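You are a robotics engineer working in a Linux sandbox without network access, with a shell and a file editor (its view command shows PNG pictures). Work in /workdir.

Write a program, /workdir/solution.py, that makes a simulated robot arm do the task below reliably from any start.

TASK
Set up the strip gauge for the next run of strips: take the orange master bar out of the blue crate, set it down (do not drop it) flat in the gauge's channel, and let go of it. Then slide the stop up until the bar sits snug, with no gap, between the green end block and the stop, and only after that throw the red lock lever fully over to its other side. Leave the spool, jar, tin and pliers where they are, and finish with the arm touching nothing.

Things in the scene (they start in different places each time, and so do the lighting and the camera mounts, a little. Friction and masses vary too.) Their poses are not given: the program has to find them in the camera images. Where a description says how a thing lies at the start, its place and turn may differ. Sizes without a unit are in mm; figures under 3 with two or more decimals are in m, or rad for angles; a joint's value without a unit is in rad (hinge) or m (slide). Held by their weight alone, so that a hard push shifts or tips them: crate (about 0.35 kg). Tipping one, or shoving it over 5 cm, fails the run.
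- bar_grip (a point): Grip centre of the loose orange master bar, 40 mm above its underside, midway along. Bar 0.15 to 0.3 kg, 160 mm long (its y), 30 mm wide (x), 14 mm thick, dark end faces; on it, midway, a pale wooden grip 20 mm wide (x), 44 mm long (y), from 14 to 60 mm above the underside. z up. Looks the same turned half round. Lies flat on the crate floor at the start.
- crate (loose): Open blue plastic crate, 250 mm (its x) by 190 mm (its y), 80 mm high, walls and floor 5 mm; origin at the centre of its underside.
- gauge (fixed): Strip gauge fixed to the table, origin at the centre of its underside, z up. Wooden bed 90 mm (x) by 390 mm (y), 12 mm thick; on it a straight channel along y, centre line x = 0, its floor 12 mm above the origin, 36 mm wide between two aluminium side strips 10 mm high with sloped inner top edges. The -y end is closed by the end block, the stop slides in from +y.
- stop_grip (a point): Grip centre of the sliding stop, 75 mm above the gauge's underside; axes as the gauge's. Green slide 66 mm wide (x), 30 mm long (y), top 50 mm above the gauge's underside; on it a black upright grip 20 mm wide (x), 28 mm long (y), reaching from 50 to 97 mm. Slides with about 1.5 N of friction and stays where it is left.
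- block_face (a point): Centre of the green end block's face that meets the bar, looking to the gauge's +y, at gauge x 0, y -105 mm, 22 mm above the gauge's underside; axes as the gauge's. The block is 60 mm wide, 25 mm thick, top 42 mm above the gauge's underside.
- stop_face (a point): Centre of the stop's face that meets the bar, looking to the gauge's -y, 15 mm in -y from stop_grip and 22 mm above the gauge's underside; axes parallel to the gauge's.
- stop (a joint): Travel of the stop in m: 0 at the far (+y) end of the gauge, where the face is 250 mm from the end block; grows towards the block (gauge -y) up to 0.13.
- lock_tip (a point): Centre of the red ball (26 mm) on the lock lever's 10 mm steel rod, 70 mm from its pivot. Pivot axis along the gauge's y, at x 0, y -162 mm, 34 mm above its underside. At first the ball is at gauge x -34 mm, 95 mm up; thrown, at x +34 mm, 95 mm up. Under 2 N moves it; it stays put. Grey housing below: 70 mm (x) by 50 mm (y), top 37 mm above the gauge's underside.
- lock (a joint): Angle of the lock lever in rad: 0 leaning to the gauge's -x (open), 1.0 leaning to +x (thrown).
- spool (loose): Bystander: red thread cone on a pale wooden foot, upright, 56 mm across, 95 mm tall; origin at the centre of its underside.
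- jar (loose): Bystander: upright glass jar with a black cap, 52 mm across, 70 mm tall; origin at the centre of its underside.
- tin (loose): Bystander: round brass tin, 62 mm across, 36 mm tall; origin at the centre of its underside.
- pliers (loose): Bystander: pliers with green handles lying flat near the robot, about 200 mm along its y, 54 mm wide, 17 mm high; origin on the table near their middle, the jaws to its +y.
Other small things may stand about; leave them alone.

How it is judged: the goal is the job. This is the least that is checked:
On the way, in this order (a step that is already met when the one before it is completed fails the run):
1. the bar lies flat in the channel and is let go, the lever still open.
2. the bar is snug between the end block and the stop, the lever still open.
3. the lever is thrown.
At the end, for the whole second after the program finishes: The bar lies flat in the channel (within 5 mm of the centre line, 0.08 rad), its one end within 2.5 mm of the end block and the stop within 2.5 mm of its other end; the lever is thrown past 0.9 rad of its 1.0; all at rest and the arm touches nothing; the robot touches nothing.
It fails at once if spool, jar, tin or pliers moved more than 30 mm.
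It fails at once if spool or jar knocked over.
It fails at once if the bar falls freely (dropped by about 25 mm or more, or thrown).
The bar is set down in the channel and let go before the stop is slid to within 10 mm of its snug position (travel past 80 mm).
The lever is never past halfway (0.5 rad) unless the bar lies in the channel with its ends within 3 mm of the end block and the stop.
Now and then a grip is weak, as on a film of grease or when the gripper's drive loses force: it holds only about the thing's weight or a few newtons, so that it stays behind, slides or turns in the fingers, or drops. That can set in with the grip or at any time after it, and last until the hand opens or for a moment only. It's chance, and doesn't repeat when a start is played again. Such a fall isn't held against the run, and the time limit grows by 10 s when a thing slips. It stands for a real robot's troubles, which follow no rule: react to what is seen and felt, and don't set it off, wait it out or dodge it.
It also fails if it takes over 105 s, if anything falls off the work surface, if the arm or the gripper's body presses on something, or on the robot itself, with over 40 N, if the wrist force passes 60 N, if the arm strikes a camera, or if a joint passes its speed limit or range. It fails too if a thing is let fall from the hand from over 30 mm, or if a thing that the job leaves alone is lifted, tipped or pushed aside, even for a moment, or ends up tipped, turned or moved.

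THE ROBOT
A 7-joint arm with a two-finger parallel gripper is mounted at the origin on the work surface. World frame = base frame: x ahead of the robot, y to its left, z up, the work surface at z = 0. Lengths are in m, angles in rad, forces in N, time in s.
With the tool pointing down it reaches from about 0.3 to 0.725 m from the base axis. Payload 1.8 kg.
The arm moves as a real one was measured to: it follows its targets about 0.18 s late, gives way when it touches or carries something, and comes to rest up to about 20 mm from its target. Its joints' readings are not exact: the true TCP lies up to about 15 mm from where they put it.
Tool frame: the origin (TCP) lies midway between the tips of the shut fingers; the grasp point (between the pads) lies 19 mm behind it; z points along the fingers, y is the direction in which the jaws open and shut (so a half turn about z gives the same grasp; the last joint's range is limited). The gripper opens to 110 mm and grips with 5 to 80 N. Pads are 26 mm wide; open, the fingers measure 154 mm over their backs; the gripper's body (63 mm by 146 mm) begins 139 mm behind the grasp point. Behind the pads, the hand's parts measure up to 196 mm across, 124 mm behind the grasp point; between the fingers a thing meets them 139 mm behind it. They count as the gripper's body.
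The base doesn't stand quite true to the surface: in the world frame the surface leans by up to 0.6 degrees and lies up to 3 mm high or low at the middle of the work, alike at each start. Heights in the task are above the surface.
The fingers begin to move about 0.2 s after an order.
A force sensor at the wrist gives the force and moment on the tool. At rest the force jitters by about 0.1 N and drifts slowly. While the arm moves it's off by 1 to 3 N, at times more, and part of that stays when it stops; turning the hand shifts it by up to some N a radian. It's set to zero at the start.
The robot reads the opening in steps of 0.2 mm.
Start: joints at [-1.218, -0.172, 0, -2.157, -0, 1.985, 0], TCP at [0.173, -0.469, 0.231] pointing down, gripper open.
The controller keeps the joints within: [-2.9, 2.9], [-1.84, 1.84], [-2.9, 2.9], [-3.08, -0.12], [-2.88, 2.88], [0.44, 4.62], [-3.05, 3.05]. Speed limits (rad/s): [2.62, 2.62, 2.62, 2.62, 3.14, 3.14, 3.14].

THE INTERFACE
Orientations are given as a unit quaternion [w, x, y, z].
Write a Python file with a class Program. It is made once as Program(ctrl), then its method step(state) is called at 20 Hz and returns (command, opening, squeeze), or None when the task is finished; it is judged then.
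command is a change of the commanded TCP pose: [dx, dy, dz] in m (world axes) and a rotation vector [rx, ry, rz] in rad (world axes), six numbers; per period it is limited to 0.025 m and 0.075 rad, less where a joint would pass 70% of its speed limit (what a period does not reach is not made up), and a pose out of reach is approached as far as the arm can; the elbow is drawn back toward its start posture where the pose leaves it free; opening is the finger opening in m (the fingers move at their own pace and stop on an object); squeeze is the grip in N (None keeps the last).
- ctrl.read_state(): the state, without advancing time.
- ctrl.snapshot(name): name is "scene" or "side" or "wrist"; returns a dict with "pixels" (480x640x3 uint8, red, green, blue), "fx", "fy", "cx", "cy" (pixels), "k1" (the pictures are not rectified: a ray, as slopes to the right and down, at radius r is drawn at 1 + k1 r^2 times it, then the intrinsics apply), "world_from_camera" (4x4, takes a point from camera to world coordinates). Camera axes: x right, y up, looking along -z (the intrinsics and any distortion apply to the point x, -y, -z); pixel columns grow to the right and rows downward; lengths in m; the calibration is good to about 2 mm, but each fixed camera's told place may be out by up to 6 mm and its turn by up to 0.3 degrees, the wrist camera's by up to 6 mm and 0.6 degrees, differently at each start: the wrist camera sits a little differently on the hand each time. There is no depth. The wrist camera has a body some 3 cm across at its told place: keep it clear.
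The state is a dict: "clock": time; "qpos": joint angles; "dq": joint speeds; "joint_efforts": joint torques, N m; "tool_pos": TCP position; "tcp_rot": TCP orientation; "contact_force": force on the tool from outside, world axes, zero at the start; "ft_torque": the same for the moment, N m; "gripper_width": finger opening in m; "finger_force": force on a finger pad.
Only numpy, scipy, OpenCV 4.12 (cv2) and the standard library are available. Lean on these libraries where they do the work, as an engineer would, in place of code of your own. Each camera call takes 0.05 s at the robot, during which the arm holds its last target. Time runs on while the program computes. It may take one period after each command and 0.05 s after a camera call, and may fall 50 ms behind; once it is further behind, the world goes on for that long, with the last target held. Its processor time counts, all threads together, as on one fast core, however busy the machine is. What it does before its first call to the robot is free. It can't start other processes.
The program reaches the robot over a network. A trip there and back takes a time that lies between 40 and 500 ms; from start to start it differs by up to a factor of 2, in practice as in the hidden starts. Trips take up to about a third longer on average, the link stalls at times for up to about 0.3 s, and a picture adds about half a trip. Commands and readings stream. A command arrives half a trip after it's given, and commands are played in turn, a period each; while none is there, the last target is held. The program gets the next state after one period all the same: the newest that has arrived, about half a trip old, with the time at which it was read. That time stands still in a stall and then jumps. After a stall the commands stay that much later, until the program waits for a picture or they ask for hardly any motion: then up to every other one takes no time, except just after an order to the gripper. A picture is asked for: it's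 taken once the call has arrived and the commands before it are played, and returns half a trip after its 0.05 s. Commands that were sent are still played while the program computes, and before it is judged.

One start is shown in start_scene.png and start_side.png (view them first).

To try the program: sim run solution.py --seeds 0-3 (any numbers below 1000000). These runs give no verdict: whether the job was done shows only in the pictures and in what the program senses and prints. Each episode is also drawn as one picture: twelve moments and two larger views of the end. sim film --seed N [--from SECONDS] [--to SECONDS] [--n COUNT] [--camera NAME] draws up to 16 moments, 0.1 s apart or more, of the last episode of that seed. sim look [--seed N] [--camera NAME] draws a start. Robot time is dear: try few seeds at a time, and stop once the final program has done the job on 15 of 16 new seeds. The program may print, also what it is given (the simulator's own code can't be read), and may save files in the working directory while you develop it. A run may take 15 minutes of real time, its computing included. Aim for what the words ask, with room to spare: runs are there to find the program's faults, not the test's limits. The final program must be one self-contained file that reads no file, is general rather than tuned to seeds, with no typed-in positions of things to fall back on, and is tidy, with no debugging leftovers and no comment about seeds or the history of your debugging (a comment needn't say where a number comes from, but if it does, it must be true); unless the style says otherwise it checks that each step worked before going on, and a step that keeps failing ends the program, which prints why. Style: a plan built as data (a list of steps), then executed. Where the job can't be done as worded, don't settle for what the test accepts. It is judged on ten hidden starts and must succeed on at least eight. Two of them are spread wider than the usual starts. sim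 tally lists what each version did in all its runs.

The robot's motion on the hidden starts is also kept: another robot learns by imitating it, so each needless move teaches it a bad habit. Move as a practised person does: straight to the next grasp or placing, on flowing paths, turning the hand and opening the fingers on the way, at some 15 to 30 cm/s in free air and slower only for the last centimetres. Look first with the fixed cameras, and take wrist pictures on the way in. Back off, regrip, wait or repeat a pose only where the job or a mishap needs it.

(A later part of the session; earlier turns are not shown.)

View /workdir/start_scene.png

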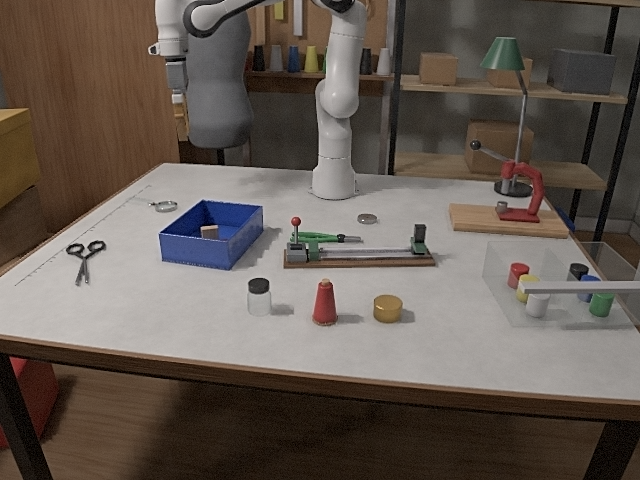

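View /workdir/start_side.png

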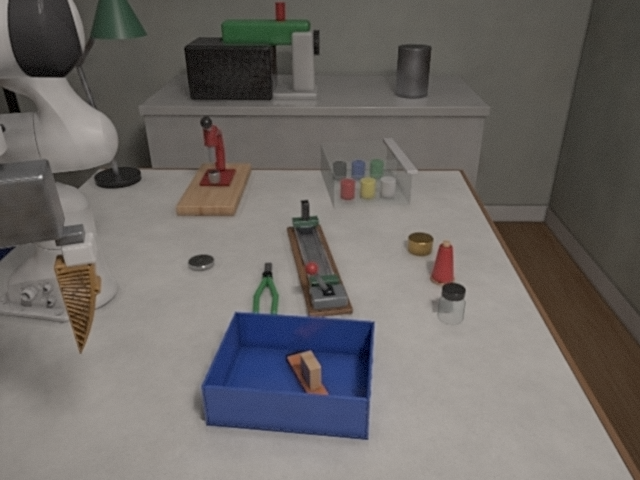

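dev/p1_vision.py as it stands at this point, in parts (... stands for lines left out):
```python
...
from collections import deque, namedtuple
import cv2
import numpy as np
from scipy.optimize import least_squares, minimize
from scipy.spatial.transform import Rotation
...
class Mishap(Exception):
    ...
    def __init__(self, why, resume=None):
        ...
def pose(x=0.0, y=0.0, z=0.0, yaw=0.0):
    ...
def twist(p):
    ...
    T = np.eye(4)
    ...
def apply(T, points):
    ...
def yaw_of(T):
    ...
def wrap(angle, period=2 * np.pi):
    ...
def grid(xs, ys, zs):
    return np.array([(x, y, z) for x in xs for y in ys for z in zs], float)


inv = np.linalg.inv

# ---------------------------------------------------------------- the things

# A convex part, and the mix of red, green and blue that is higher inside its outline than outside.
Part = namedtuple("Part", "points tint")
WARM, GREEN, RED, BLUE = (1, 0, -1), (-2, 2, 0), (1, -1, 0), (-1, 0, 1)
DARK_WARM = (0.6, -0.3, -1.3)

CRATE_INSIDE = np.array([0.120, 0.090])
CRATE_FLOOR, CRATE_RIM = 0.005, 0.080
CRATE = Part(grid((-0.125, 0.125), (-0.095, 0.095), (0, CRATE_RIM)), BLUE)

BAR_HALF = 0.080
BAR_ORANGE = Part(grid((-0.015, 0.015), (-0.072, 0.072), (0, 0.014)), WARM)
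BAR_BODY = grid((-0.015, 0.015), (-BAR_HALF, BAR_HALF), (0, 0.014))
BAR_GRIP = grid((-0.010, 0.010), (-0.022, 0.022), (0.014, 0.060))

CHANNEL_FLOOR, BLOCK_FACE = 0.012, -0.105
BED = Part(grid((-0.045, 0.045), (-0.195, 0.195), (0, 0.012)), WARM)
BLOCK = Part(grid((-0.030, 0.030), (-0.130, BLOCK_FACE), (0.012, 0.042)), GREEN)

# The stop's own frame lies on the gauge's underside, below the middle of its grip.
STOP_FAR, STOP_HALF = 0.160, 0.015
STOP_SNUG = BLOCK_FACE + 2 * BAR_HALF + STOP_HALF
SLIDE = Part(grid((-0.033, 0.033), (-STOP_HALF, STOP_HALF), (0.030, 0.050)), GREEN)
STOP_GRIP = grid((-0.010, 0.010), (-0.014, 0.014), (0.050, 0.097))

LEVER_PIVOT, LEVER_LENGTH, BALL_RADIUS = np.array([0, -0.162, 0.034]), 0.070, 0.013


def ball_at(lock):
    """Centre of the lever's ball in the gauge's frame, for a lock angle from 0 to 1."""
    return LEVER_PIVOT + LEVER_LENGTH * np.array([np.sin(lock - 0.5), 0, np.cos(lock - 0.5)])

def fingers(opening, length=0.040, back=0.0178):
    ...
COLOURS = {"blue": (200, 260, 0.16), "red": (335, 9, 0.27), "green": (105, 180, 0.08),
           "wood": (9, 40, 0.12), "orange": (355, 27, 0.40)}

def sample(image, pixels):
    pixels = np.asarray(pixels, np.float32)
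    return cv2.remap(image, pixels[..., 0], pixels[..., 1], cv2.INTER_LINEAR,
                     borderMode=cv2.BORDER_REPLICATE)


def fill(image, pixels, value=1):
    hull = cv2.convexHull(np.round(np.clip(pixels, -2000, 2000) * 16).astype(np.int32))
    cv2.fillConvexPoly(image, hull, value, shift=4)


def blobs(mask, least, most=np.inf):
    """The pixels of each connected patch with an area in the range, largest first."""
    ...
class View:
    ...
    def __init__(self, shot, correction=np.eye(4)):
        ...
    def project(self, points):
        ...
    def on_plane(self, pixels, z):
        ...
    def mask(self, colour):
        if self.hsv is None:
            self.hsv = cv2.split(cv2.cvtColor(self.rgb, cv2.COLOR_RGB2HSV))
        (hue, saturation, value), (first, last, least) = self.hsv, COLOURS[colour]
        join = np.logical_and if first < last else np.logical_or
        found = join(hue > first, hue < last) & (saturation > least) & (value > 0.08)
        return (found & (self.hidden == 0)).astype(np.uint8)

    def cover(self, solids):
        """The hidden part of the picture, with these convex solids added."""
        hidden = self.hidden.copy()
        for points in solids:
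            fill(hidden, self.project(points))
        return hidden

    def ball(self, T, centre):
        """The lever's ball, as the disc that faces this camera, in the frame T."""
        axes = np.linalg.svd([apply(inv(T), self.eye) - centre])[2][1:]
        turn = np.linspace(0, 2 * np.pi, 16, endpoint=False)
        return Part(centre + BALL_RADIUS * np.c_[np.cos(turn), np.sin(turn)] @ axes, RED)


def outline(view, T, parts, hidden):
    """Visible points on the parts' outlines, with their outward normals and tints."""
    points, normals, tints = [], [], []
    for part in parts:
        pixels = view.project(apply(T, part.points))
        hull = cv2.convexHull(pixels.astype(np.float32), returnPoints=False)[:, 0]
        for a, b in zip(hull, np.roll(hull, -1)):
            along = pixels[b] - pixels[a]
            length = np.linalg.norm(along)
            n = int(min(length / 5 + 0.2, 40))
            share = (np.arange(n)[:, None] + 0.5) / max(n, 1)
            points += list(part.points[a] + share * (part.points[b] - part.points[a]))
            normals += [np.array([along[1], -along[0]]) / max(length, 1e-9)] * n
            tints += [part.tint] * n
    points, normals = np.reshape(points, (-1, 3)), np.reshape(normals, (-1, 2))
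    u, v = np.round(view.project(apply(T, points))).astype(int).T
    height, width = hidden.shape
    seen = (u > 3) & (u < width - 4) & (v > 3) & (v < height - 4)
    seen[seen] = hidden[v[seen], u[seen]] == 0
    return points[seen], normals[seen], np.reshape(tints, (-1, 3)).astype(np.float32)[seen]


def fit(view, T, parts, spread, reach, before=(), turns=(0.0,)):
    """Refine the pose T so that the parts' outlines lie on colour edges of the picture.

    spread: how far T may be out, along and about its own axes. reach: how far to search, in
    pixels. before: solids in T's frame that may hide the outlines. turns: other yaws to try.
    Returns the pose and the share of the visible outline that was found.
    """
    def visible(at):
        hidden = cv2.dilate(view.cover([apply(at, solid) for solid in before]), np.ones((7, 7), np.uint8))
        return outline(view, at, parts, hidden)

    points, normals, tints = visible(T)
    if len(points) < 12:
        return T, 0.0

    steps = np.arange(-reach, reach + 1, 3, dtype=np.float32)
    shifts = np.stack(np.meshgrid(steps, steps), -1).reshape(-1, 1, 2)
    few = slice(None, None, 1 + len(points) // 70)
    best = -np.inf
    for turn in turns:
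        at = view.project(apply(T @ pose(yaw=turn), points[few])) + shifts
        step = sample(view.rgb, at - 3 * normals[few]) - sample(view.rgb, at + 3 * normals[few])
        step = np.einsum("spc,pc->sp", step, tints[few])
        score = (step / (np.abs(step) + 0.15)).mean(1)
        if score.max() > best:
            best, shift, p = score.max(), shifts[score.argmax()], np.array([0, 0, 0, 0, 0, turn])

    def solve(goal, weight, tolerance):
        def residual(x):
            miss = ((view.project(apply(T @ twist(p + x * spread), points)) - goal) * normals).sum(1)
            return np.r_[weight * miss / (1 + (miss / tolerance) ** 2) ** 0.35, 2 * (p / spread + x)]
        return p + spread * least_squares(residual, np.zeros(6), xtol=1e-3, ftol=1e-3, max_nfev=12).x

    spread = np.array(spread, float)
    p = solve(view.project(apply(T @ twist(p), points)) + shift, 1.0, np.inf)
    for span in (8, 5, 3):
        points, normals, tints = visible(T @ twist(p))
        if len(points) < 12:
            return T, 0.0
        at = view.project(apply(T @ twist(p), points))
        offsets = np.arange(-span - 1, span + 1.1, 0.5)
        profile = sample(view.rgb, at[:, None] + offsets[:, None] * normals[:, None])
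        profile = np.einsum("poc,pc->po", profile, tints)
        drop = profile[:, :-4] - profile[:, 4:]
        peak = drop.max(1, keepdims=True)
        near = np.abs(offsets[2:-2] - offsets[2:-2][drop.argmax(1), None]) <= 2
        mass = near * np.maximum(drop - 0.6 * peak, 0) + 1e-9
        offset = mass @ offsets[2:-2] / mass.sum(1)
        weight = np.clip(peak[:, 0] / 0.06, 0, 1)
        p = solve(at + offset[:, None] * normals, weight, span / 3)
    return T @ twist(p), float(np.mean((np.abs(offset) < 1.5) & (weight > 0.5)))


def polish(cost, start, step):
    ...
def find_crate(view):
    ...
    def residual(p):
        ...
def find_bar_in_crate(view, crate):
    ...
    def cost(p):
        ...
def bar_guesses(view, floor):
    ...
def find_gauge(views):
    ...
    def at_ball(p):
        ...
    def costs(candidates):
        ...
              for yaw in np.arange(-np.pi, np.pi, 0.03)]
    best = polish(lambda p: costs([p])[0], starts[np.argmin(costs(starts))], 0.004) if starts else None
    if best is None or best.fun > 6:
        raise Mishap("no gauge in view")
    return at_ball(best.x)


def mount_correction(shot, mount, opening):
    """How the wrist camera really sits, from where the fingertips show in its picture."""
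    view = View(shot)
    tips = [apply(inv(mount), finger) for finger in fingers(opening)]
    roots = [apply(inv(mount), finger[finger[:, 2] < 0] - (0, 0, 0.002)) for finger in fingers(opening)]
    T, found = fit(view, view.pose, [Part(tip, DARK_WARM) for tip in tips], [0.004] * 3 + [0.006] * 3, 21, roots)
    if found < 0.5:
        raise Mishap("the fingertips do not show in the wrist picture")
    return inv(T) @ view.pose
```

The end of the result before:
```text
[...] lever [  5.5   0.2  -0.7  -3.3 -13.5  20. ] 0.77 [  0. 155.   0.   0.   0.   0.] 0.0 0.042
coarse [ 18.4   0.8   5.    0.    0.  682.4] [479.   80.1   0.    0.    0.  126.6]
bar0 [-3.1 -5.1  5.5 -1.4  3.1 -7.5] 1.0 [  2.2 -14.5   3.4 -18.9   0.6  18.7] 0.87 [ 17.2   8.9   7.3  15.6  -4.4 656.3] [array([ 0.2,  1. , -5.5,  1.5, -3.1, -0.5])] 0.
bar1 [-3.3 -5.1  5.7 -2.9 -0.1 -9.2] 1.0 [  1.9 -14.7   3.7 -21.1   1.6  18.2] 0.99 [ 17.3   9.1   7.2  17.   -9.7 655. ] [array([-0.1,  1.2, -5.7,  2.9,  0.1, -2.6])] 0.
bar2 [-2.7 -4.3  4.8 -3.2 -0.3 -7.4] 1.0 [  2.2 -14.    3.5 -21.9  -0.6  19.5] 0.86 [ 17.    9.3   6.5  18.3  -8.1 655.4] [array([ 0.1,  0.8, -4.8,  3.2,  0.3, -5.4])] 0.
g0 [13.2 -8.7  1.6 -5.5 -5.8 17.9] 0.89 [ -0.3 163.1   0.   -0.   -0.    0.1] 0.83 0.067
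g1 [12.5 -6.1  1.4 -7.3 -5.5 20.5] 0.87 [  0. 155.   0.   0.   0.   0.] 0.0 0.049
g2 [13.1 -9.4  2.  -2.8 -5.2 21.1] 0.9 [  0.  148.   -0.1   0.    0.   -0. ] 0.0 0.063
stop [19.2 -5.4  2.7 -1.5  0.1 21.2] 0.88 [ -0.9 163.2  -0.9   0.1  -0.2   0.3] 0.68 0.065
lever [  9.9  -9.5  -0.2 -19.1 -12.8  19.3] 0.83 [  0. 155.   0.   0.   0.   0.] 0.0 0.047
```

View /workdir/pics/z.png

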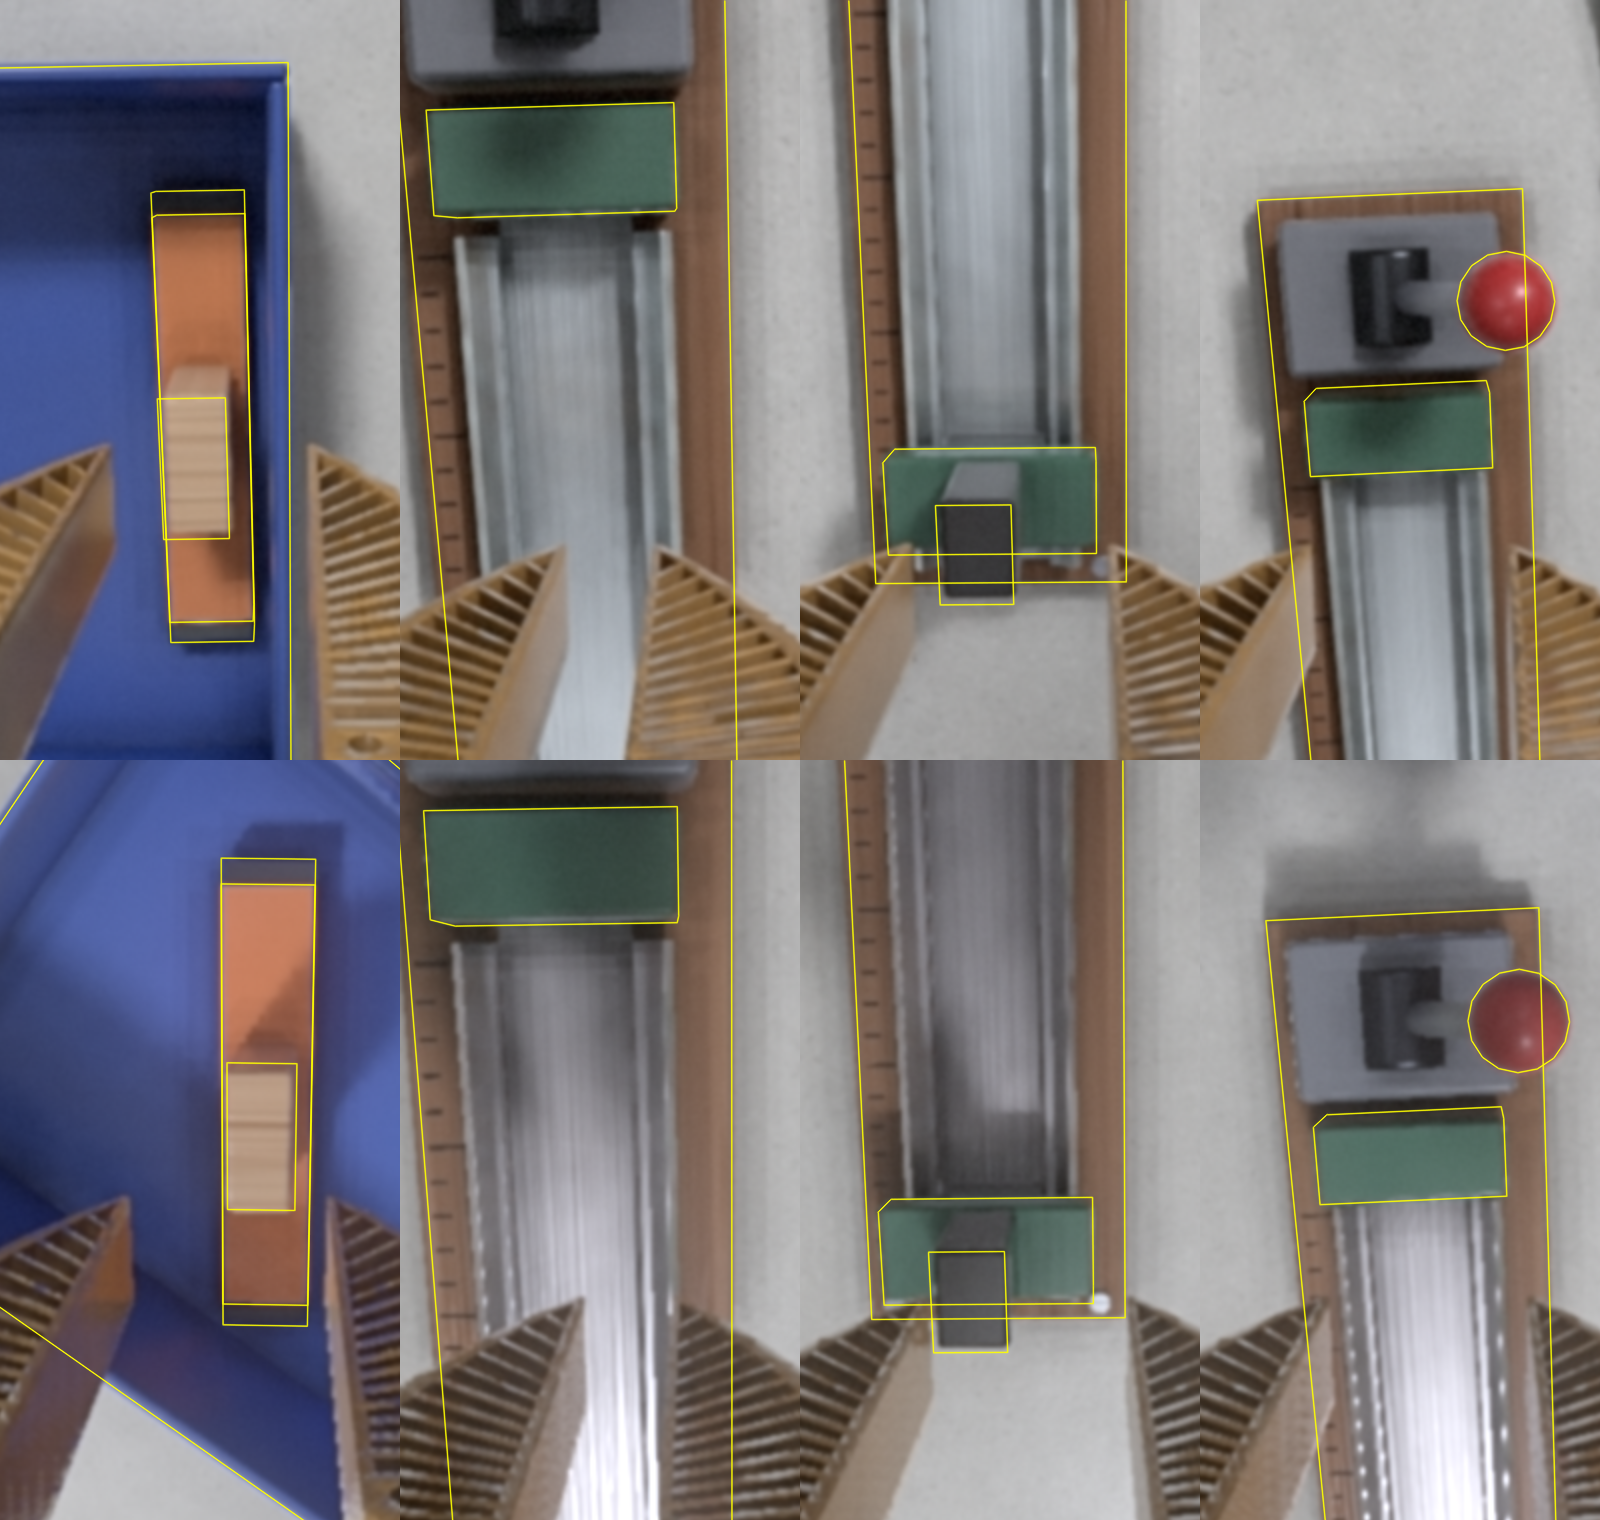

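```bash
cd /workdir; python3 - <<'E'
s=open('dev/p1_vision.py').read()
def rep(a,b):
    global s
    assert a in s,a
    s=s.replace(a,b)
rep('''# A convex part, and the mix of red, green and blue that is higher inside its outline than outside.
Part = namedtuple("Part", "points tint")
WARM, GREEN, RED, BLUE = (1, 0, -1), (-2, 2, 0), (1, -1, 0), (-1, 0, 1)
DARK_WARM = (0.6, -0.3, -1.3)
''','''# A convex part, the mix of red, green and blue that is higher inside its outline than outside,
# and a solid that hides some of that outline.
Part = namedtuple("Part", "points tint behind", defaults=[None])
WARM, GREEN, RED, BLUE = (1, 0, -1), (-2, 2, 0), (1, -1, 0), (-1, 0, 1)
PALE, DARK_WARM = (0, 1, 0), (0.6, -0.3, -1.3)
''')
rep('''BAR_ORANGE = Part(grid((-0.015, 0.015), (-0.072, 0.072), (0, 0.014)), WARM)
''','')
rep('''(0.014, 0.060))
''','''(0.014, 0.060))
BAR_ORANGE = Part(grid((-0.015, 0.015), (-0.073, 0.073), (0, 0.014)), WARM, BAR_GRIP)
BAR = [BAR_ORANGE, Part(BAR_GRIP[1::2], PALE)]
''')
rep('''SLIDE = Part(grid((-0.033, 0.033), (-STOP_HALF, STOP_HALF), (0.030, 0.050)), GREEN)
''','')
rep('''(0.050, 0.097))
''','''(0.050, 0.097))
SLIDE = Part(grid((-0.033, 0.033), (-STOP_HALF, STOP_HALF), (0.030, 0.050)), GREEN, STOP_GRIP)
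''')
i=s.index('    def cover(');j=s.index('    def ball(')
s=s[:i]+'''    def hide(self, solid):
        """Leave out the part of the picture that this convex solid covers."""
        fill(self.hidden, self.project(solid), grow=4)

'''+s[j:]
rep('''def fill(image, pixels, value=1):
''','''def fill(image, pixels, value=1, grow=0):
    pixels = (pixels[:, None] + grow * np.array([(1, 1), (1, -1), (-1, 1), (-1, -1)])).reshape(-1, 2)
''')
i=s.index('def outline(');j=s.index('    points, normals, tints = visible(T)\n')
s=s[:i]+'''def outline(view, T, parts):
    """Visible points on the parts' outlines, with their outward normals and tints."""
    found = []
    height, width = view.hidden.shape
    for part in parts:
        hidden = view.hidden.copy()
        if part.behind is not None:
            fill(hidden, view.project(apply(T, part.behind)), grow=3)
        pixels = view.project(apply(T, part.points))
        hull = cv2.convexHull(pixels.astype(np.float32), returnPoints=False)[:, 0]
        for a, b in zip(hull, np.roll(hull, -1)):
            along = pixels[b] - pixels[a]
            length = np.linalg.norm(along) + 1e-9
            n = int(min(length / 5 + 0.2, 40))
            points = part.points[a] + (np.arange(n)[:, None] + 0.5) / max(n, 1) * (part.points[b] - part.points[a])
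            for point, (u, v) in zip(points, np.round(view.project(apply(T, points))).astype(int)):
                if 3 < u < width - 4 and 3 < v < height - 4 and not hidden[v, u]:
                    found.append((*point, along[1] / length, -along[0] / length, *part.tint))
    return np.split(np.reshape(found, (-1, 8)), [3, 5], axis=1)


def edge_score(view, pixels, normals, tints, gap):
    """How well each row of outline pixels lies on steps of the right tint, from -1 to 1."""
    step = sample(view.rgb, pixels - gap * normals) - sample(view.rgb, pixels + gap * normals)
    step = np.einsum("spc,pc->sp", step, tints.astype(np.float32))
    return (step / (np.abs(step) + 0.15)).mean(1)


def fit(view, T, parts, spread, reach, turns=(0.0,)):
    """Refine the pose T so that the parts' outlines lie on colour edges of the picture.

    spread: how far T may be out, along and about its own axes. reach: how far to search, in
    pixels. turns: yaws to try. Returns the pose and the share of the visible outline found.
    """
'''+s[j:]
rep("visible(T)","outline(view, T, parts)");rep("visible(T @ twist(p))","outline(view, T @ twist(p), parts)")
rep('''        step = sample(view.rgb, at - 3 * normals[few]) - sample(view.rgb, at + 3 * normals[few])
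        step = np.einsum("spc,pc->sp", step, tints[few])
        score = (step / (np.abs(step) + 0.15)).mean(1)
''','''        score = edge_score(view, at, normals[few], tints[few], 3)
''')
i=s.index('    tips = [apply');j=s.index('    if found < 0.5')
s=s[:i]+'''    tips = [Part(apply(inv(mount), finger), DARK_WARM, apply(inv(mount), finger[finger[:, 2] < 0]))
            for finger in fingers(opening)]
    T, found = fit(view, view.pose, tips, [0.004] * 3 + [0.006] * 3, 24)
'''+s[j:]
rep('''def mount_correction(''','''def find_lock(view, gauge):
    """The lever's angle, or None if its ball does not show anywhere along its arc."""
    locks = np.linspace(-0.06, 1.06, 113)
    rims = np.array([view.project(apply(gauge, view.ball(gauge, ball_at(lock)).points)) for lock in locks])
    normals = rims - rims.mean(1, keepdims=True)
    normals /= np.linalg.norm(normals, axis=2, keepdims=True)
    score = edge_score(view, rims, normals, np.tile(RED, (rims.shape[1], 1)), 4)
    return locks[score > score.max() - 0.03].mean() if score.max() > 0.3 else None


def mount_correction(''')
open('dev/p1_vision.py','w').write(s)
E
cat > dev/p2_arm.py <<'E'


# ---------------------------------------------------------------- the arm

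PERIOD = 0.05
START_JOINTS = np.array([-1.218, -0.172, 0, -2.157, 0, 1.985, 0])
LINKS = [(0, 0.333, 0), (0, 0, -1), (0, 0.316, 1), (0.0825, 0, 1), (-0.0825, 0.384, -1), (0, 0, 1), (0.088, 0, 1)]
FLANGE, TOOL = 0.107, 0.3483     # along the last joint's axis
LAST_JOINT_RANGE = 2.9
DOWN = np.diag([1.0, -1, -1, 1])

# The arm's springs, friction and sag, fitted to its recorded motion and torques.
JOINT_SPRINGS = np.diag([40, 30, 50, 25, 35, 25, 10])
FLANGE_SPRINGS = np.diag([400, 400, 400, 15, 15, 15])
FRICTION = np.array([0.65, 0.9, 0.5, 0.9, 0.82, 0.52, 0.47])
SAG = np.array([0, 0, 2.5])
ELBOW_PULL = 0.035

FAST, BRISK, SLOW, TURN_SPEED = 0.28, 0.14, 0.04, 1.25
SMOOTHING = np.hanning(12)[1:-1] / np.hanning(12).sum()


def kinematics(q):
    """The TCP's pose, and the Jacobians of the TCP and of the flange."""
    T, frames = np.eye(4), []
    for (a, d, quarter), angle in zip(LINKS, q):
        c = 1 - abs(quarter)
        T = T @ np.array([[1, 0, 0, a], [0, c, -quarter, 0], [0, quarter, c, 0], [0, 0, 0, 1]]) @ pose(z=d, yaw=angle)
        frames.append(T)
    axes, origins = np.array(frames)[:, :3, 2], np.array(frames)[:, :3, 3]
    return T @ pose(z=TOOL), *(np.c_[np.cross(axes, apply(T, (0, 0, z)) - origins), axes].T for z in (TOOL, FLANGE))


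def difference(A, B):
    """The shift and the rotation vector, in world axes, that take the pose B to A."""
    return np.r_[A[:3, 3] - B[:3, 3], Rotation.from_matrix(A[:3, :3] @ B[:3, :3].T).as_rotvec()]


def moved(T, change):
    """The pose T after a shift and a rotation in world axes."""
    out = twist(np.r_[0, 0, 0, change[3:]]) @ T
    out[:3, 3] = T[:3, 3] + change[:3]
    return out


def last_joint(T):
    """About the angle that the last joint has when the tool, pointing down, is at T."""
    return wrap(np.arctan2(T[1, 3], T[0, 3]) - yaw_of(T))


def to_path(T):
    """A tool pose as a path point: place, lean about x and y, and a yaw that the last joint allows."""
    lean = Rotation.from_matrix((T @ DOWN @ pose(yaw=-yaw_of(T)))[:3, :3]).as_rotvec()
    yaw = np.arctan2(T[1, 3], T[0, 3]) - np.clip(last_joint(T), -LAST_JOINT_RANGE, LAST_JOINT_RANGE)
    return np.r_[T[:3, 3], lean[:2], yaw]


def from_path(p):
    return twist(np.r_[p[:5], 0]) @ pose(yaw=p[5]) @ DOWN


def upright(T):
    """The tool pointing straight down, at the place and yaw of T."""
    return pose(*T[:3, 3], yaw_of(T)) @ DOWN


def at_height(T, z):
    return pose(z=z - T[2, 3]) @ T


class Arm:
    """Follows smooth paths. The moves are generators that yield one command each period.

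    The arm is soft and its joints stick, so each command leads the path by the stretch that
    the springs need to beat friction and load. A slow trim takes out the error that is left.
    """

    def __init__(self, ctrl):
        self.ctrl = ctrl
        self.state = ctrl.read_state()
        self.q = START_JOINTS.copy()
        self.sent = kinematics(self.q)[0]
        self.goal = to_path(self.sent)
        self.recent = deque([self.goal] * len(SMOOTHING), maxlen=len(SMOOTHING))
        self.history = deque([(self.state["clock"], self.goal)], maxlen=60)
        self.sliding, self.trim = np.zeros(7), np.zeros(6)
        self.force, self.wanted_force = np.zeros(3), np.zeros(3)
        self.felt = deque(maxlen=3)
        self.opening, self.squeeze = self.state["gripper_width"], None
        self.in_contact, self.watch = False, None
        self.trips, self.read_at = [], None

    @property
    def tool(self):
        T = pose(*self.state["tool_pos"])
        T[:3, :3] = Rotation.from_quat(self.state["tcp_rot"], scalar_first=True).as_matrix()
        return T

    @property
    def width(self):
        return self.state["gripper_width"]

    @property
    def delay(self):
        """Time from a command to the reading that shows the arm following it."""
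        return np.median(self.trips) + 0.25

    def snapshot(self, camera):
        before = self.ctrl.read_state()["clock"]
        shot = self.ctrl.snapshot(camera)
        self.state = self.ctrl.read_state()
        if len(self.trips) < 3:
            self.trips.append(np.clip((self.state["clock"] - before - PERIOD) / 1.4, 0.04, 0.6))
        return shot

    def adjust_trim(self):
        times, points = map(np.array, zip(*self.history))
        then = self.state["clock"] - self.delay
        before, wanted, after = (np.array([np.interp(then + dt, times, column) for column in points.T])
                                 for dt in (-0.15, 0, 0.15))
        velocity = (after - before) / 0.3
        error = difference(from_path(wanted), self.tool)
        error[:3] -= velocity[:3] * (error[:3] @ velocity[:3]) / (velocity[:3] @ velocity[:3] + 0.01 ** 2)
        error[5] /= 1 + (velocity[5] / 0.05) ** 2
        band = np.repeat([0.0004, 0.003], 3)
        gain = 0.7 / self.delay / (1 + (np.linalg.norm(velocity[:2]) / 0.05) ** 2 + (velocity[2] / 0.15) ** 2)
        self.trim += gain * PERIOD * (error - np.clip(error, -band, band))
        self.trim = np.clip(self.trim, -np.repeat([0.015, 0.04], 3), np.repeat([0.015, 0.04], 3))

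    def tick(self):
        """One period toward the goal."""
        self.state = self.ctrl.read_state()
        if self.state["clock"] != self.read_at:
            self.read_at = self.state["clock"]
            self.felt.append(np.array(self.state["contact_force"]))
            if not self.in_contact:
                self.adjust_trim()
        self.recent.append(self.goal)
        point = SMOOTHING @ np.array(self.recent)
        self.history.append((max(self.state["clock"], self.history[-1][0] + PERIOD), point))
        target = moved(from_path(point), self.trim)

        T, J, J_flange = kinematics(self.q)
        inverse = J.T @ inv(J @ J.T + 1e-4 * np.eye(6))
        dq = inverse @ difference(target, T) - (np.eye(7) - inverse @ J)[:, 2] * ELBOW_PULL * self.q[2]
        self.q = self.q + np.clip(dq, -0.12, 0.12)
        self.sliding = np.clip(self.sliding + np.clip(dq / 0.0015, -0.5, 0.5), -1, 1)
        self.force += np.clip(self.wanted_force - self.force, -1, 1)
        torque = FRICTION * self.sliding + J[:3].T @ (SAG + self.force)
        lead = J @ np.linalg.solve(JOINT_SPRINGS + J_flange.T @ FLANGE_SPRINGS @ J_flange, torque)

        change = difference(moved(target, lead), self.sent)
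        change /= max(1, np.linalg.norm(change[:3]) / 0.024, np.linalg.norm(change[3:]) / 0.073)
        self.sent = moved(self.sent, change)
        yield change, self.opening, self.squeeze
        if self.watch:
            self.watch()

    def move(self, *legs, stop=True):
        """Go through the legs, each a tool pose and a speed, rounding the corners."""
        for T, speed in legs:
            start, end = self.goal, to_path(T)
            duration = max(np.linalg.norm((end - start)[:3]) / speed, np.linalg.norm((end - start)[3:]) / TURN_SPEED)
            n = max(int(np.ceil(duration / PERIOD)), 1)
            for i in range(n):
                self.goal = start + (end - start) * (i + 1) / n
                yield from self.tick()
        if stop:
            yield from self.halt()

    def halt(self):
        while not np.array_equal(self.recent[1], self.goal):
            yield from self.tick()

    def wait(self, at_least, done=lambda: True, patience=1.0):
        """Hold until the readings are `at_least` newer than the last command and `done` holds."""
        ready = self.history[-1][0] + at_least
        while self.state["clock"] < ready or (not done() and self.state["clock"] < ready + patience):
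            yield from self.tick()

    def at_rest(self):
        return np.linalg.norm(kinematics(self.state["qpos"])[1][:3] @ self.state["dq"]) < 0.008

    def feel(self):
        return np.mean(self.felt, axis=0)

    def press(self, force):
        """End the move by leaning with this force until something holds the hand still."""
        self.in_contact = True
        for _ in range(len(SMOOTHING) // 2):
            yield from self.tick()
        self.wanted_force = np.array(force, float)
        yield from self.halt()
        yield from self.wait(self.delay + 0.1, self.at_rest)

    def grip(self, squeeze):
        self.opening, self.squeeze, self.in_contact = 0.0, squeeze, True
        yield from self.wait(self.delay, lambda: self.state["finger_force"] > 0.6 * squeeze, patience=0.6)

    def release(self, opening):
        """Stop leaning, stay where the hand has come to, and open the fingers."""
        self.goal = np.r_[self.tool[:3, 3], self.goal[3:]]
        self.opening, self.watch, self.wanted_force = opening, None, np.zeros(3)
        for _ in range(5):
            yield from self.tick()
E
cat > dev/p3_job.py <<'E'


# ---------------------------------------------------------------- the job

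HOVER = 0.145           # TCP height that clears everything on the table
GRASP_HEIGHT = 0.025    # TCP above the bar's underside
SET_GAP = 0.007         # left between bar and end block; the stop closes it
OPEN = 0.046
SQUEEZE = 40.0
BAR_WEIGHT = 2.2

# A grasp of the bar: its tool pose, the width of the wooden grip between the pads, the opening.
Grasp = namedtuple("Grasp", "tool span opening")


class Job:
    """What is known of the scene, and the steps that act on it."""

    def __init__(self, ctrl):
        self.arm = Arm(ctrl)
        self.mount = self.correction = None
        self.crate = self.bar = self.gauge = self.stop = None
        self.grasp = self.held = None
        self.lock = 0.0
        self.disturbed = False

    # ---- seeing

    def look(self):
        """A wrist picture without the fingers in it, and the tool pose it was taken from."""
        shot = self.arm.snapshot("wrist")
        view, tool = View(shot, self.correction), shot["world_from_camera"] @ inv(self.mount)
        for finger in fingers(self.arm.width, 0.14, 0.06):
            view.hide(apply(tool, finger))
        return view, tool

    def see_gauge(self, view, rough=False):
        parts = [BED, BLOCK, view.ball(self.gauge, ball_at(self.lock))]
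        spread = [0.015] * 3 + [0.008, 0.008, 0.03] if rough else [0.005] * 3 + [0.004, 0.004, 0.01]
        gauge, found = fit(view, self.gauge, parts, spread, 60 if rough else 21, (-0.04, 0, 0.04) if rough else (0,))
        if found < 0.4:
            raise Mishap("the gauge does not show in the wrist picture")
        self.gauge = gauge

    def see_stop(self, view):
        """The stop's pose, searched for along the whole of its travel."""
        guesses = [self.gauge @ pose(y=y) for y in np.arange(STOP_SNUG - 0.02, STOP_FAR + 0.006, 0.002)]

        def score(T):
            points, normals, tints = outline(view, T, [SLIDE])
            if len(points) < 12:
                return -1
            return edge_score(view, view.project(apply(T, points))[None], normals, tints, 3)[0] * np.sqrt(len(points))

        stop, found = fit(view, max(guesses, key=score), [SLIDE], [0.002, 0.005, 0.002] + [0.003] * 3, 6)
        if found < 0.4:
            raise Mishap("the stop does not show in the wrist picture")
        self.stop = stop

    def see_bar_in_channel(self, view):
        """The bar's pose in the gauge's frame; a mishap unless it lies flat in the channel."""
        self.bar, found = fit(view, self.bar, BAR, [0.005, 0.01, 0.003, 0.01, 0.01, 0.04], 24)
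        lying = inv(self.gauge) @ self.bar
        ends = apply(lying, [(0, -BAR_HALF, 0), (0, BAR_HALF, 0)])
        if found < 0.5 or np.abs(ends[:, 0]).max() > 0.005 or ends[:, 2].max() > CHANNEL_FLOOR + 0.007:
            self.disturbed = True
            raise Mishap("the bar does not lie flat in the channel", "reach for the bar")
        return lying

    def see_loose_bar(self, view):
        """Update the bar's pose from a wrist picture; False if it does not show."""
        spread = [0.015] * 3 + ([0.15] * 3 if self.disturbed else [0.01, 0.01, 0.1])
        guesses = [self.bar, *list(bar_guesses(view, self.bar[2, 3]))[:5]]
        for guess in guesses:
            bar, found = fit(view, guess, BAR, spread, 45, np.linspace(-0.24, 0.24, 7))
            top = view.project(apply(bar, grid((-0.008, 0.008), (-0.065, -0.05, 0.05, 0.065), [0.014])))[None]
            if found > 0.7 and sample(view.mask("orange"), top).mean() > 0.3:
                self.bar = bar
                return True
        return False

    def spot_fallen_bar(self):
        """Update the bar's pose from the fixed cameras."""
        best = 0.6
        for view in [View(self.arm.snapshot(camera)) for camera in ("side", "scene")]:
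            for guess in list(bar_guesses(view, 0.0))[:8]:
                bar, found = fit(view, guess, BAR, [0.015, 0.015, 0.005, 0.01, 0.01, 0.15], 12, (-0.2, 0, 0.2))
                if found > best and 0.25 < np.hypot(*bar[:2, 3]) < 0.8:
                    best, self.bar = found, bar

    # ---- choosing poses

    def over_gauge(self, x, y, z):
        """The tool at this point of the gauge, jaws across the channel, camera toward the lever."""
        return upright(self.gauge @ pose(x, y, z, -np.pi / 2))

    def choose_grasp(self):
        """Across the wooden grip; along it where a crate wall leaves no room for a finger."""
        in_crate = inv(self.crate)
        inside = np.all(np.abs(apply(in_crate, self.bar[:3, 3])[:2]) < CRATE_INSIDE)

        def room(tool, opening):
            half = opening / 2 + 0.022
            beyond = (np.abs(apply(in_crate @ tool, grid((-0.013, 0.013), (-half, half), [0]))[:, :2])
                      - CRATE_INSIDE).max(1)
            return -beyond.max() if inside else beyond.min() - 0.005

        def tool_at(yaw, shift=0.0):
            tool = self.bar @ pose(z=GRASP_HEIGHT, yaw=yaw) @ pose(x=shift) @ DOWN
            return tool if self.disturbed else upright(tool)

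        def turning(tool):
            yaws = self.arm.goal[5], to_path(tool)[5], to_path(self.over_gauge(0, 0, 0))[5]
            return np.abs(np.diff(yaws)) @ (1.1, 1) + 10 * (abs(last_joint(tool)) > LAST_JOINT_RANGE)

        across = Grasp(min((tool_at(yaw) for yaw in (np.pi / 2, -np.pi / 2)), key=turning), 0.020, 0.040)
        needed = 0.008 if self.grasp is None else 0.002 if self.grasp.span == across.span else 0.02
        if room(across.tool, across.opening) > needed:
            return across
        tools = [tool_at(yaw, 0.003) for yaw in (0, np.pi)]
        return Grasp(max(tools, key=lambda T: room(T, 0.066) - (abs(last_joint(T)) > LAST_JOINT_RANGE)), 0.044, 0.066)

    def set_down_pose(self):
        """The tool pose that puts the bar, as it is held, on the channel's floor."""
        place = self.gauge @ pose(0, BLOCK_FACE + SET_GAP + BAR_HALF, CHANNEL_FLOOR)
        tools = [place @ pose(yaw=yaw) @ inv(self.held) for yaw in (0, np.pi)]
        next_yaw = to_path(self.over_gauge(0, 0, 0))[5]
        return min(tools, key=lambda T: 2 * abs(to_path(T)[5] - next_yaw) + abs(to_path(T)[5] - self.arm.goal[5])
                   + 10 * (abs(last_joint(T)) > LAST_JOINT_RANGE))

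    def rise_and_go(self, tool, clear=HOVER - 0.02):
        """Straight up from between things, then over to the pose."""
        here = from_path(self.arm.goal)
        if here[2, 3] < clear:
            yield from self.arm.move((at_height(here, clear), 0.2), stop=False)
        self.arm.in_contact = False
        yield from self.arm.move((tool, FAST))

    def watch_bar(self):
        if self.arm.width < self.grasp.span - 0.008:
            self.bar = pose(*self.arm.tool[:2, 3], 0, yaw_of(self.arm.tool @ self.held))
            self.disturbed = True
            raise Mishap("the bar slipped from the fingers", "reach for the bar")

    # ---- the steps

    def survey(self):
        scene, side, wrist = (self.arm.snapshot(camera) for camera in ("scene", "side", "wrist"))
        self.mount = inv(self.arm.tool) @ wrist["world_from_camera"]
        self.correction = mount_correction(wrist, self.mount, self.arm.width)
        scene, side = View(scene), View(side)
        self.crate = find_crate(side)
        self.bar = find_bar_in_crate(side, self.crate)
        self.gauge = find_gauge([scene, side])
        yield from ()

    def reach_for_bar(self):
        for _ in range(4):
            self.grasp = self.choose_grasp()
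            self.arm.opening = self.grasp.opening
            yield from self.rise_and_go(at_height(upright(self.grasp.tool), max(HOVER, self.bar[2, 3] + 0.11)))
            view, tool = self.look()
            if not self.see_loose_bar(view):
                self.spot_fallen_bar()
                continue
            crate, found = fit(view, self.crate, [CRATE], [0.015] * 3 + [0.005, 0.005, 0.05], 48)
            if found > 0.5:
                self.crate = crate
            grasp = self.choose_grasp()
            change = to_path(grasp.tool) - to_path(tool)
            if grasp.span == self.grasp.span and np.linalg.norm(change[:2]) < 0.05 and abs(change[5]) < 0.4:
                self.grasp = grasp
                return
        raise Mishap("the bar is not to be found standing on its underside")

    def grip_bar(self):
        tool = self.grasp.tool
        yield from self.arm.move((tool @ pose(z=-0.085), BRISK), (tool @ pose(z=-0.02), BRISK), (tool, 0.07))
        yield from self.arm.grip(SQUEEZE)

    def check_bar_gripped(self):
        if abs(self.arm.width - self.grasp.span) > 0.005:
            raise Mishap("the fingers did not close on the bar's grip", "reach for the bar")
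        # Closing centres the grip between the pads and turns it flat to them.
        held = inv(self.arm.tool) @ self.bar
        quarter = np.round(yaw_of(held) / (np.pi / 2)) * np.pi / 2
        self.held = pose(held[0, 3], 0, held[2, 3], quarter) @ DOWN
        self.arm.watch = self.watch_bar

    def carry_bar(self):
        arm = self.arm
        arm.wanted_force = np.array([0, 0, BAR_WEIGHT])
        here, there = from_path(arm.goal), self.set_down_pose()
        inward = self.crate[:2, 3] - here[:2, 3]
        inward *= 0.12 * (np.linalg.norm(inward) < 0.15)
        yield from arm.move((at_height(pose(*inward) @ here, HOVER), 0.2), stop=False)
        arm.in_contact = False
        halfway = from_path((arm.goal + to_path(there)) / 2)
        yield from arm.move((at_height(halfway, HOVER + 0.022), FAST), (at_height(there, HOVER + 0.01), FAST),
                            (pose(z=0.055) @ there, 0.2))

    def check_bar_and_channel(self):
        view, tool = self.look()
        self.watch_bar()
        bar, found = fit(view, tool @ self.held, BAR, [0.004, 0.004, 0.004, 0.02, 0.02, 0.02], 12)
        if found < 0.7:
            bar, found = fit(view, tool @ self.held, BAR, [0.01, 0.01, 0.02, 0.2, 0.2, 0.05], 36)
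        if found > 0.5:
            self.held = inv(tool) @ bar
        for solid in (BAR_BODY, BAR_GRIP):
            view.hide(apply(tool @ self.held, solid))
        self.see_gauge(view, rough=True)

    def set_bar_down(self):
        arm, tool = self.arm, self.set_down_pose()
        yield from arm.move((pose(z=0.035) @ tool, 0.08), (pose(z=0.014) @ tool, 0.07), stop=False)
        carrying = arm.feel()
        yield from arm.move((tool, SLOW), stop=False)
        for _ in range(3):
            yield from arm.press((0, 0, -3.5))
            if (arm.feel() - carrying)[2] > 3.0:
                break
            yield from arm.move((pose(z=-0.008) @ from_path(arm.goal), SLOW), stop=False)
        else:
            raise Mishap("the bar found no support in the channel", "carry the bar")
        self.bar = tool @ self.held
        yield from arm.release(self.grasp.opening + 0.006)

    def reach_for_stop(self):
        y = STOP_FAR - 0.01 if self.stop is None else (inv(self.gauge) @ self.stop)[1, 3]
        yield from self.rise_and_go(self.over_gauge(0, y - 0.035, HOVER - 0.01), clear=0.115)

    def check_bar_seated(self):
        view, _ = self.look()
        self.see_gauge(view)
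        self.see_bar_in_channel(view)
        self.see_stop(view)

    def grip_stop(self):
        self.arm.opening = OPEN
        tool = upright(self.stop @ pose(z=0.062, yaw=-np.pi / 2))
        yield from self.arm.move((pose(z=0.055) @ tool, BRISK), (pose(z=0.015) @ tool, BRISK), (tool, 0.08))
        yield from self.arm.grip(SQUEEZE)

    def check_stop_gripped(self):
        if abs(self.arm.width - 0.020) > 0.006:
            raise Mishap("the fingers did not close on the stop's grip", "reach for the stop")

    def slide_stop(self):
        arm = self.arm
        ahead = -self.gauge[:3, 1]
        travel = (inv(self.gauge) @ self.stop)[1, 3] - STOP_SNUG
        start = from_path(arm.goal)
        arm.wanted_force = 1.5 * ahead
        yield from arm.move((pose(*ahead * max(travel - 0.015, 0)) @ start, 0.11), (pose(*ahead * travel) @ start, SLOW),
                            stop=False)
        yield from arm.press(8 * ahead)
        self.bar = self.gauge @ pose(0, BLOCK_FACE + BAR_HALF, CHANNEL_FLOOR)
        yield from arm.release(OPEN)

    def reach_for_lever(self):
        yield from self.rise_and_go(self.over_gauge(0, -0.05, HOVER), clear=0.115)

    def check_snug(self):
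        view, _ = self.look()
        self.see_gauge(view)
        middle = self.see_bar_in_channel(view)[1, 3]
        self.see_stop(view)
        gaps = middle - BAR_HALF - BLOCK_FACE, (inv(self.gauge) @ self.stop)[1, 3] - STOP_HALF - middle - BAR_HALF
        if max(gaps) > 0.002:
            raise Mishap("the bar is not snug, gaps %.1f and %.1f mm" % (1e3 * gaps[0], 1e3 * gaps[1]),
                         "reach for the stop")

    def throw_lever(self):
        """Take the ball loosely between the fingers and carry it over its arc with one pad."""
        arm, cage = self.arm, 2 * BALL_RADIUS + 0.006
        x, y, z = ball_at(self.lock) - (0, 0, 0.012)
        arm.opening = OPEN
        yield from arm.move((self.over_gauge(x, y, z + 0.05), 0.2), (self.over_gauge(x, y, z), 0.08))
        arm.opening, arm.squeeze, arm.in_contact = cage, 5.0, True
        across = self.gauge[:3, 0]
        arm.wanted_force = 1.0 * across
        arc = [ball_at(lock) + (cage / 2 - BALL_RADIUS, 0, -0.012) for lock in np.linspace(self.lock, 1, 6)[1:]]
        yield from arm.move(*[(self.over_gauge(*point), 0.08) for point in arc], stop=False)
        yield from arm.press(5 * across)
        self.lock = 1.0
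        yield from arm.release(OPEN - 0.004)
        yield from self.rise_and_go(self.over_gauge(*ball_at(1)[:2], HOVER + 0.01))

    def check_thrown(self):
        view, _ = self.look()
        self.see_gauge(view)
        lock = find_lock(view, self.gauge)
        if lock is None:
            raise Mishap("the lever's ball does not show in the wrist picture")
        self.lock = min(lock, 1.0)
        if lock < 0.94:
            raise Mishap("the lever stands at %.2f rad" % lock, "throw the lever")


Step = namedtuple("Step", "name act check", defaults=[None])

PLAN = [
    Step("survey the table", Job.survey),
    Step("reach for the bar", Job.reach_for_bar),
    Step("grip the bar", Job.grip_bar, Job.check_bar_gripped),
    Step("carry the bar", Job.carry_bar, Job.check_bar_and_channel),
    Step("set the bar down", Job.set_bar_down),
    Step("reach for the stop", Job.reach_for_stop, Job.check_bar_seated),
    Step("grip the stop", Job.grip_stop, Job.check_stop_gripped),
    Step("slide the stop", Job.slide_stop),
    Step("reach for the lever", Job.reach_for_lever, Job.check_snug),
    Step("throw the lever", Job.throw_lever, Job.check_thrown),
]
TRIES = 3


def execute(plan, job):
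    """Run the steps in turn; after a mishap go back to the step that puts it right."""
    names = [step.name for step in plan]
    failures = dict.fromkeys(names, 0)
    index = 0
    while index < len(plan):
        step = plan[index]
        try:
            yield from step.act(job)
            if step.check:
                step.check(job)
            index += 1
        except Mishap as mishap:
            failures[step.name] += 1
            job.arm.watch = None
            yield from job.arm.halt()
            if failures[step.name] >= TRIES:
                print(f"Giving up: '{step.name}' failed {TRIES} times: {mishap}.")
                return
            print(f"'{step.name}': {mishap}; trying again.")
            index = names.index(mishap.resume or step.name)
            if job.arm.opening == 0 and names[index] != "carry the bar":
                yield from job.arm.release(max(OPEN, job.arm.width + 0.02))
    print("Done: the bar lies snug in the channel and the lever is thrown.")


class Program:
    def __init__(self, ctrl):
        self.commands = execute(PLAN, Job(ctrl))

    def step(self, state):
        return next(self.commands, None)
E
cat > dev/p4_dbg.py <<'E'


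import pickle, time, traceback
_L=dict(log=[],pics=[],fits=[],ev=[])
_fit=fit
def _six(T): return np.round(np.r_[T[:3,3],cv2.Rodrigues(T[:3,:3].copy())[0][:,0]]*1e3,1)
def fit(view,T,parts,*a,**k):
    r=_fit(view,T,parts,*a,**k)
    n={id(BAR_ORANGE):'bar',id(BED):'gauge',id(SLIDE):'stop',id(CRATE):'crate'}.get(id(parts[0]),'fingers')
    _L['fits'].append((len(_L['pics'])-1,n,T,r[0],r[1],view.pose,[p.points for p in parts])); return r
_snap=Arm.snapshot
def _s(self,c):
    p=_snap(self,c); _L['pics'].append((c,p,self.state,len(_L['log']))); return p
Arm.snapshot=_s
def _wrap(st):
    def act(job):
        _L['ev'].append((st.name,len(_L['log']),job.arm.state['clock'],{k:getattr(job,k) for k in('bar','gauge','stop','held','lock','crate')})); yield from st.act(job)
    return Step(st.name,act,st.check)
class Program:
    def __init__(self, ctrl):
        self.job=Job(ctrl); self.commands=execute([_wrap(s) for s in PLAN], self.job)
    def step(self,state):
        try: r=next(self.commands,None)
        except Exception: print(traceback.format_exc()); r=None
        a=self.job.arm
        if r is None:
            j=self.job; _L['ev'].append(('end',len(_L['log']),a.state['clock'],{k:getattr(j,k) for k in('bar','gauge','stop','held','lock','crate')}))
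            n='/workdir/data/r%d.pkl'%(time.time_ns()//1000%10**6); print(n); _L['delay']=a.delay; pickle.dump(_L,open(n,'wb'))
        else: _L['log'].append((a.state,a.history[-1],a.trim.copy(),a.force.copy(),a.opening,a.sent))
        return r
E
cat > dev/mk.sh <<'E'
cd /workdir; cat dev/p1_vision.py dev/p2_arm.py dev/p3_job.py > solution.py; cat solution.py dev/p4_dbg.py > dev/dbg.py
E
sh dev/mk.sh; sim run dev/dbg.py --seeds 9
```

```text
seed 9: ran (26.54 s, 0.56 s of it while the program computed)
  peaks (forces smoothed over 0.04 s; joint_speed as a share of its limit): {'wrist_N': 8.37, 'joint_speed': 0.36}
  printed:
    'reach for the stop': the stop does not show in the wrist picture; trying again.
    'reach for the stop': the stop does not show in the wrist picture; trying again.
    Done: the bar lies snug in the channel and the lever is thrown.
    /workdir/data/r456525.pkl
seed 9 drawn, picture: /workdir/pics/film_11_9.png
1 run
```

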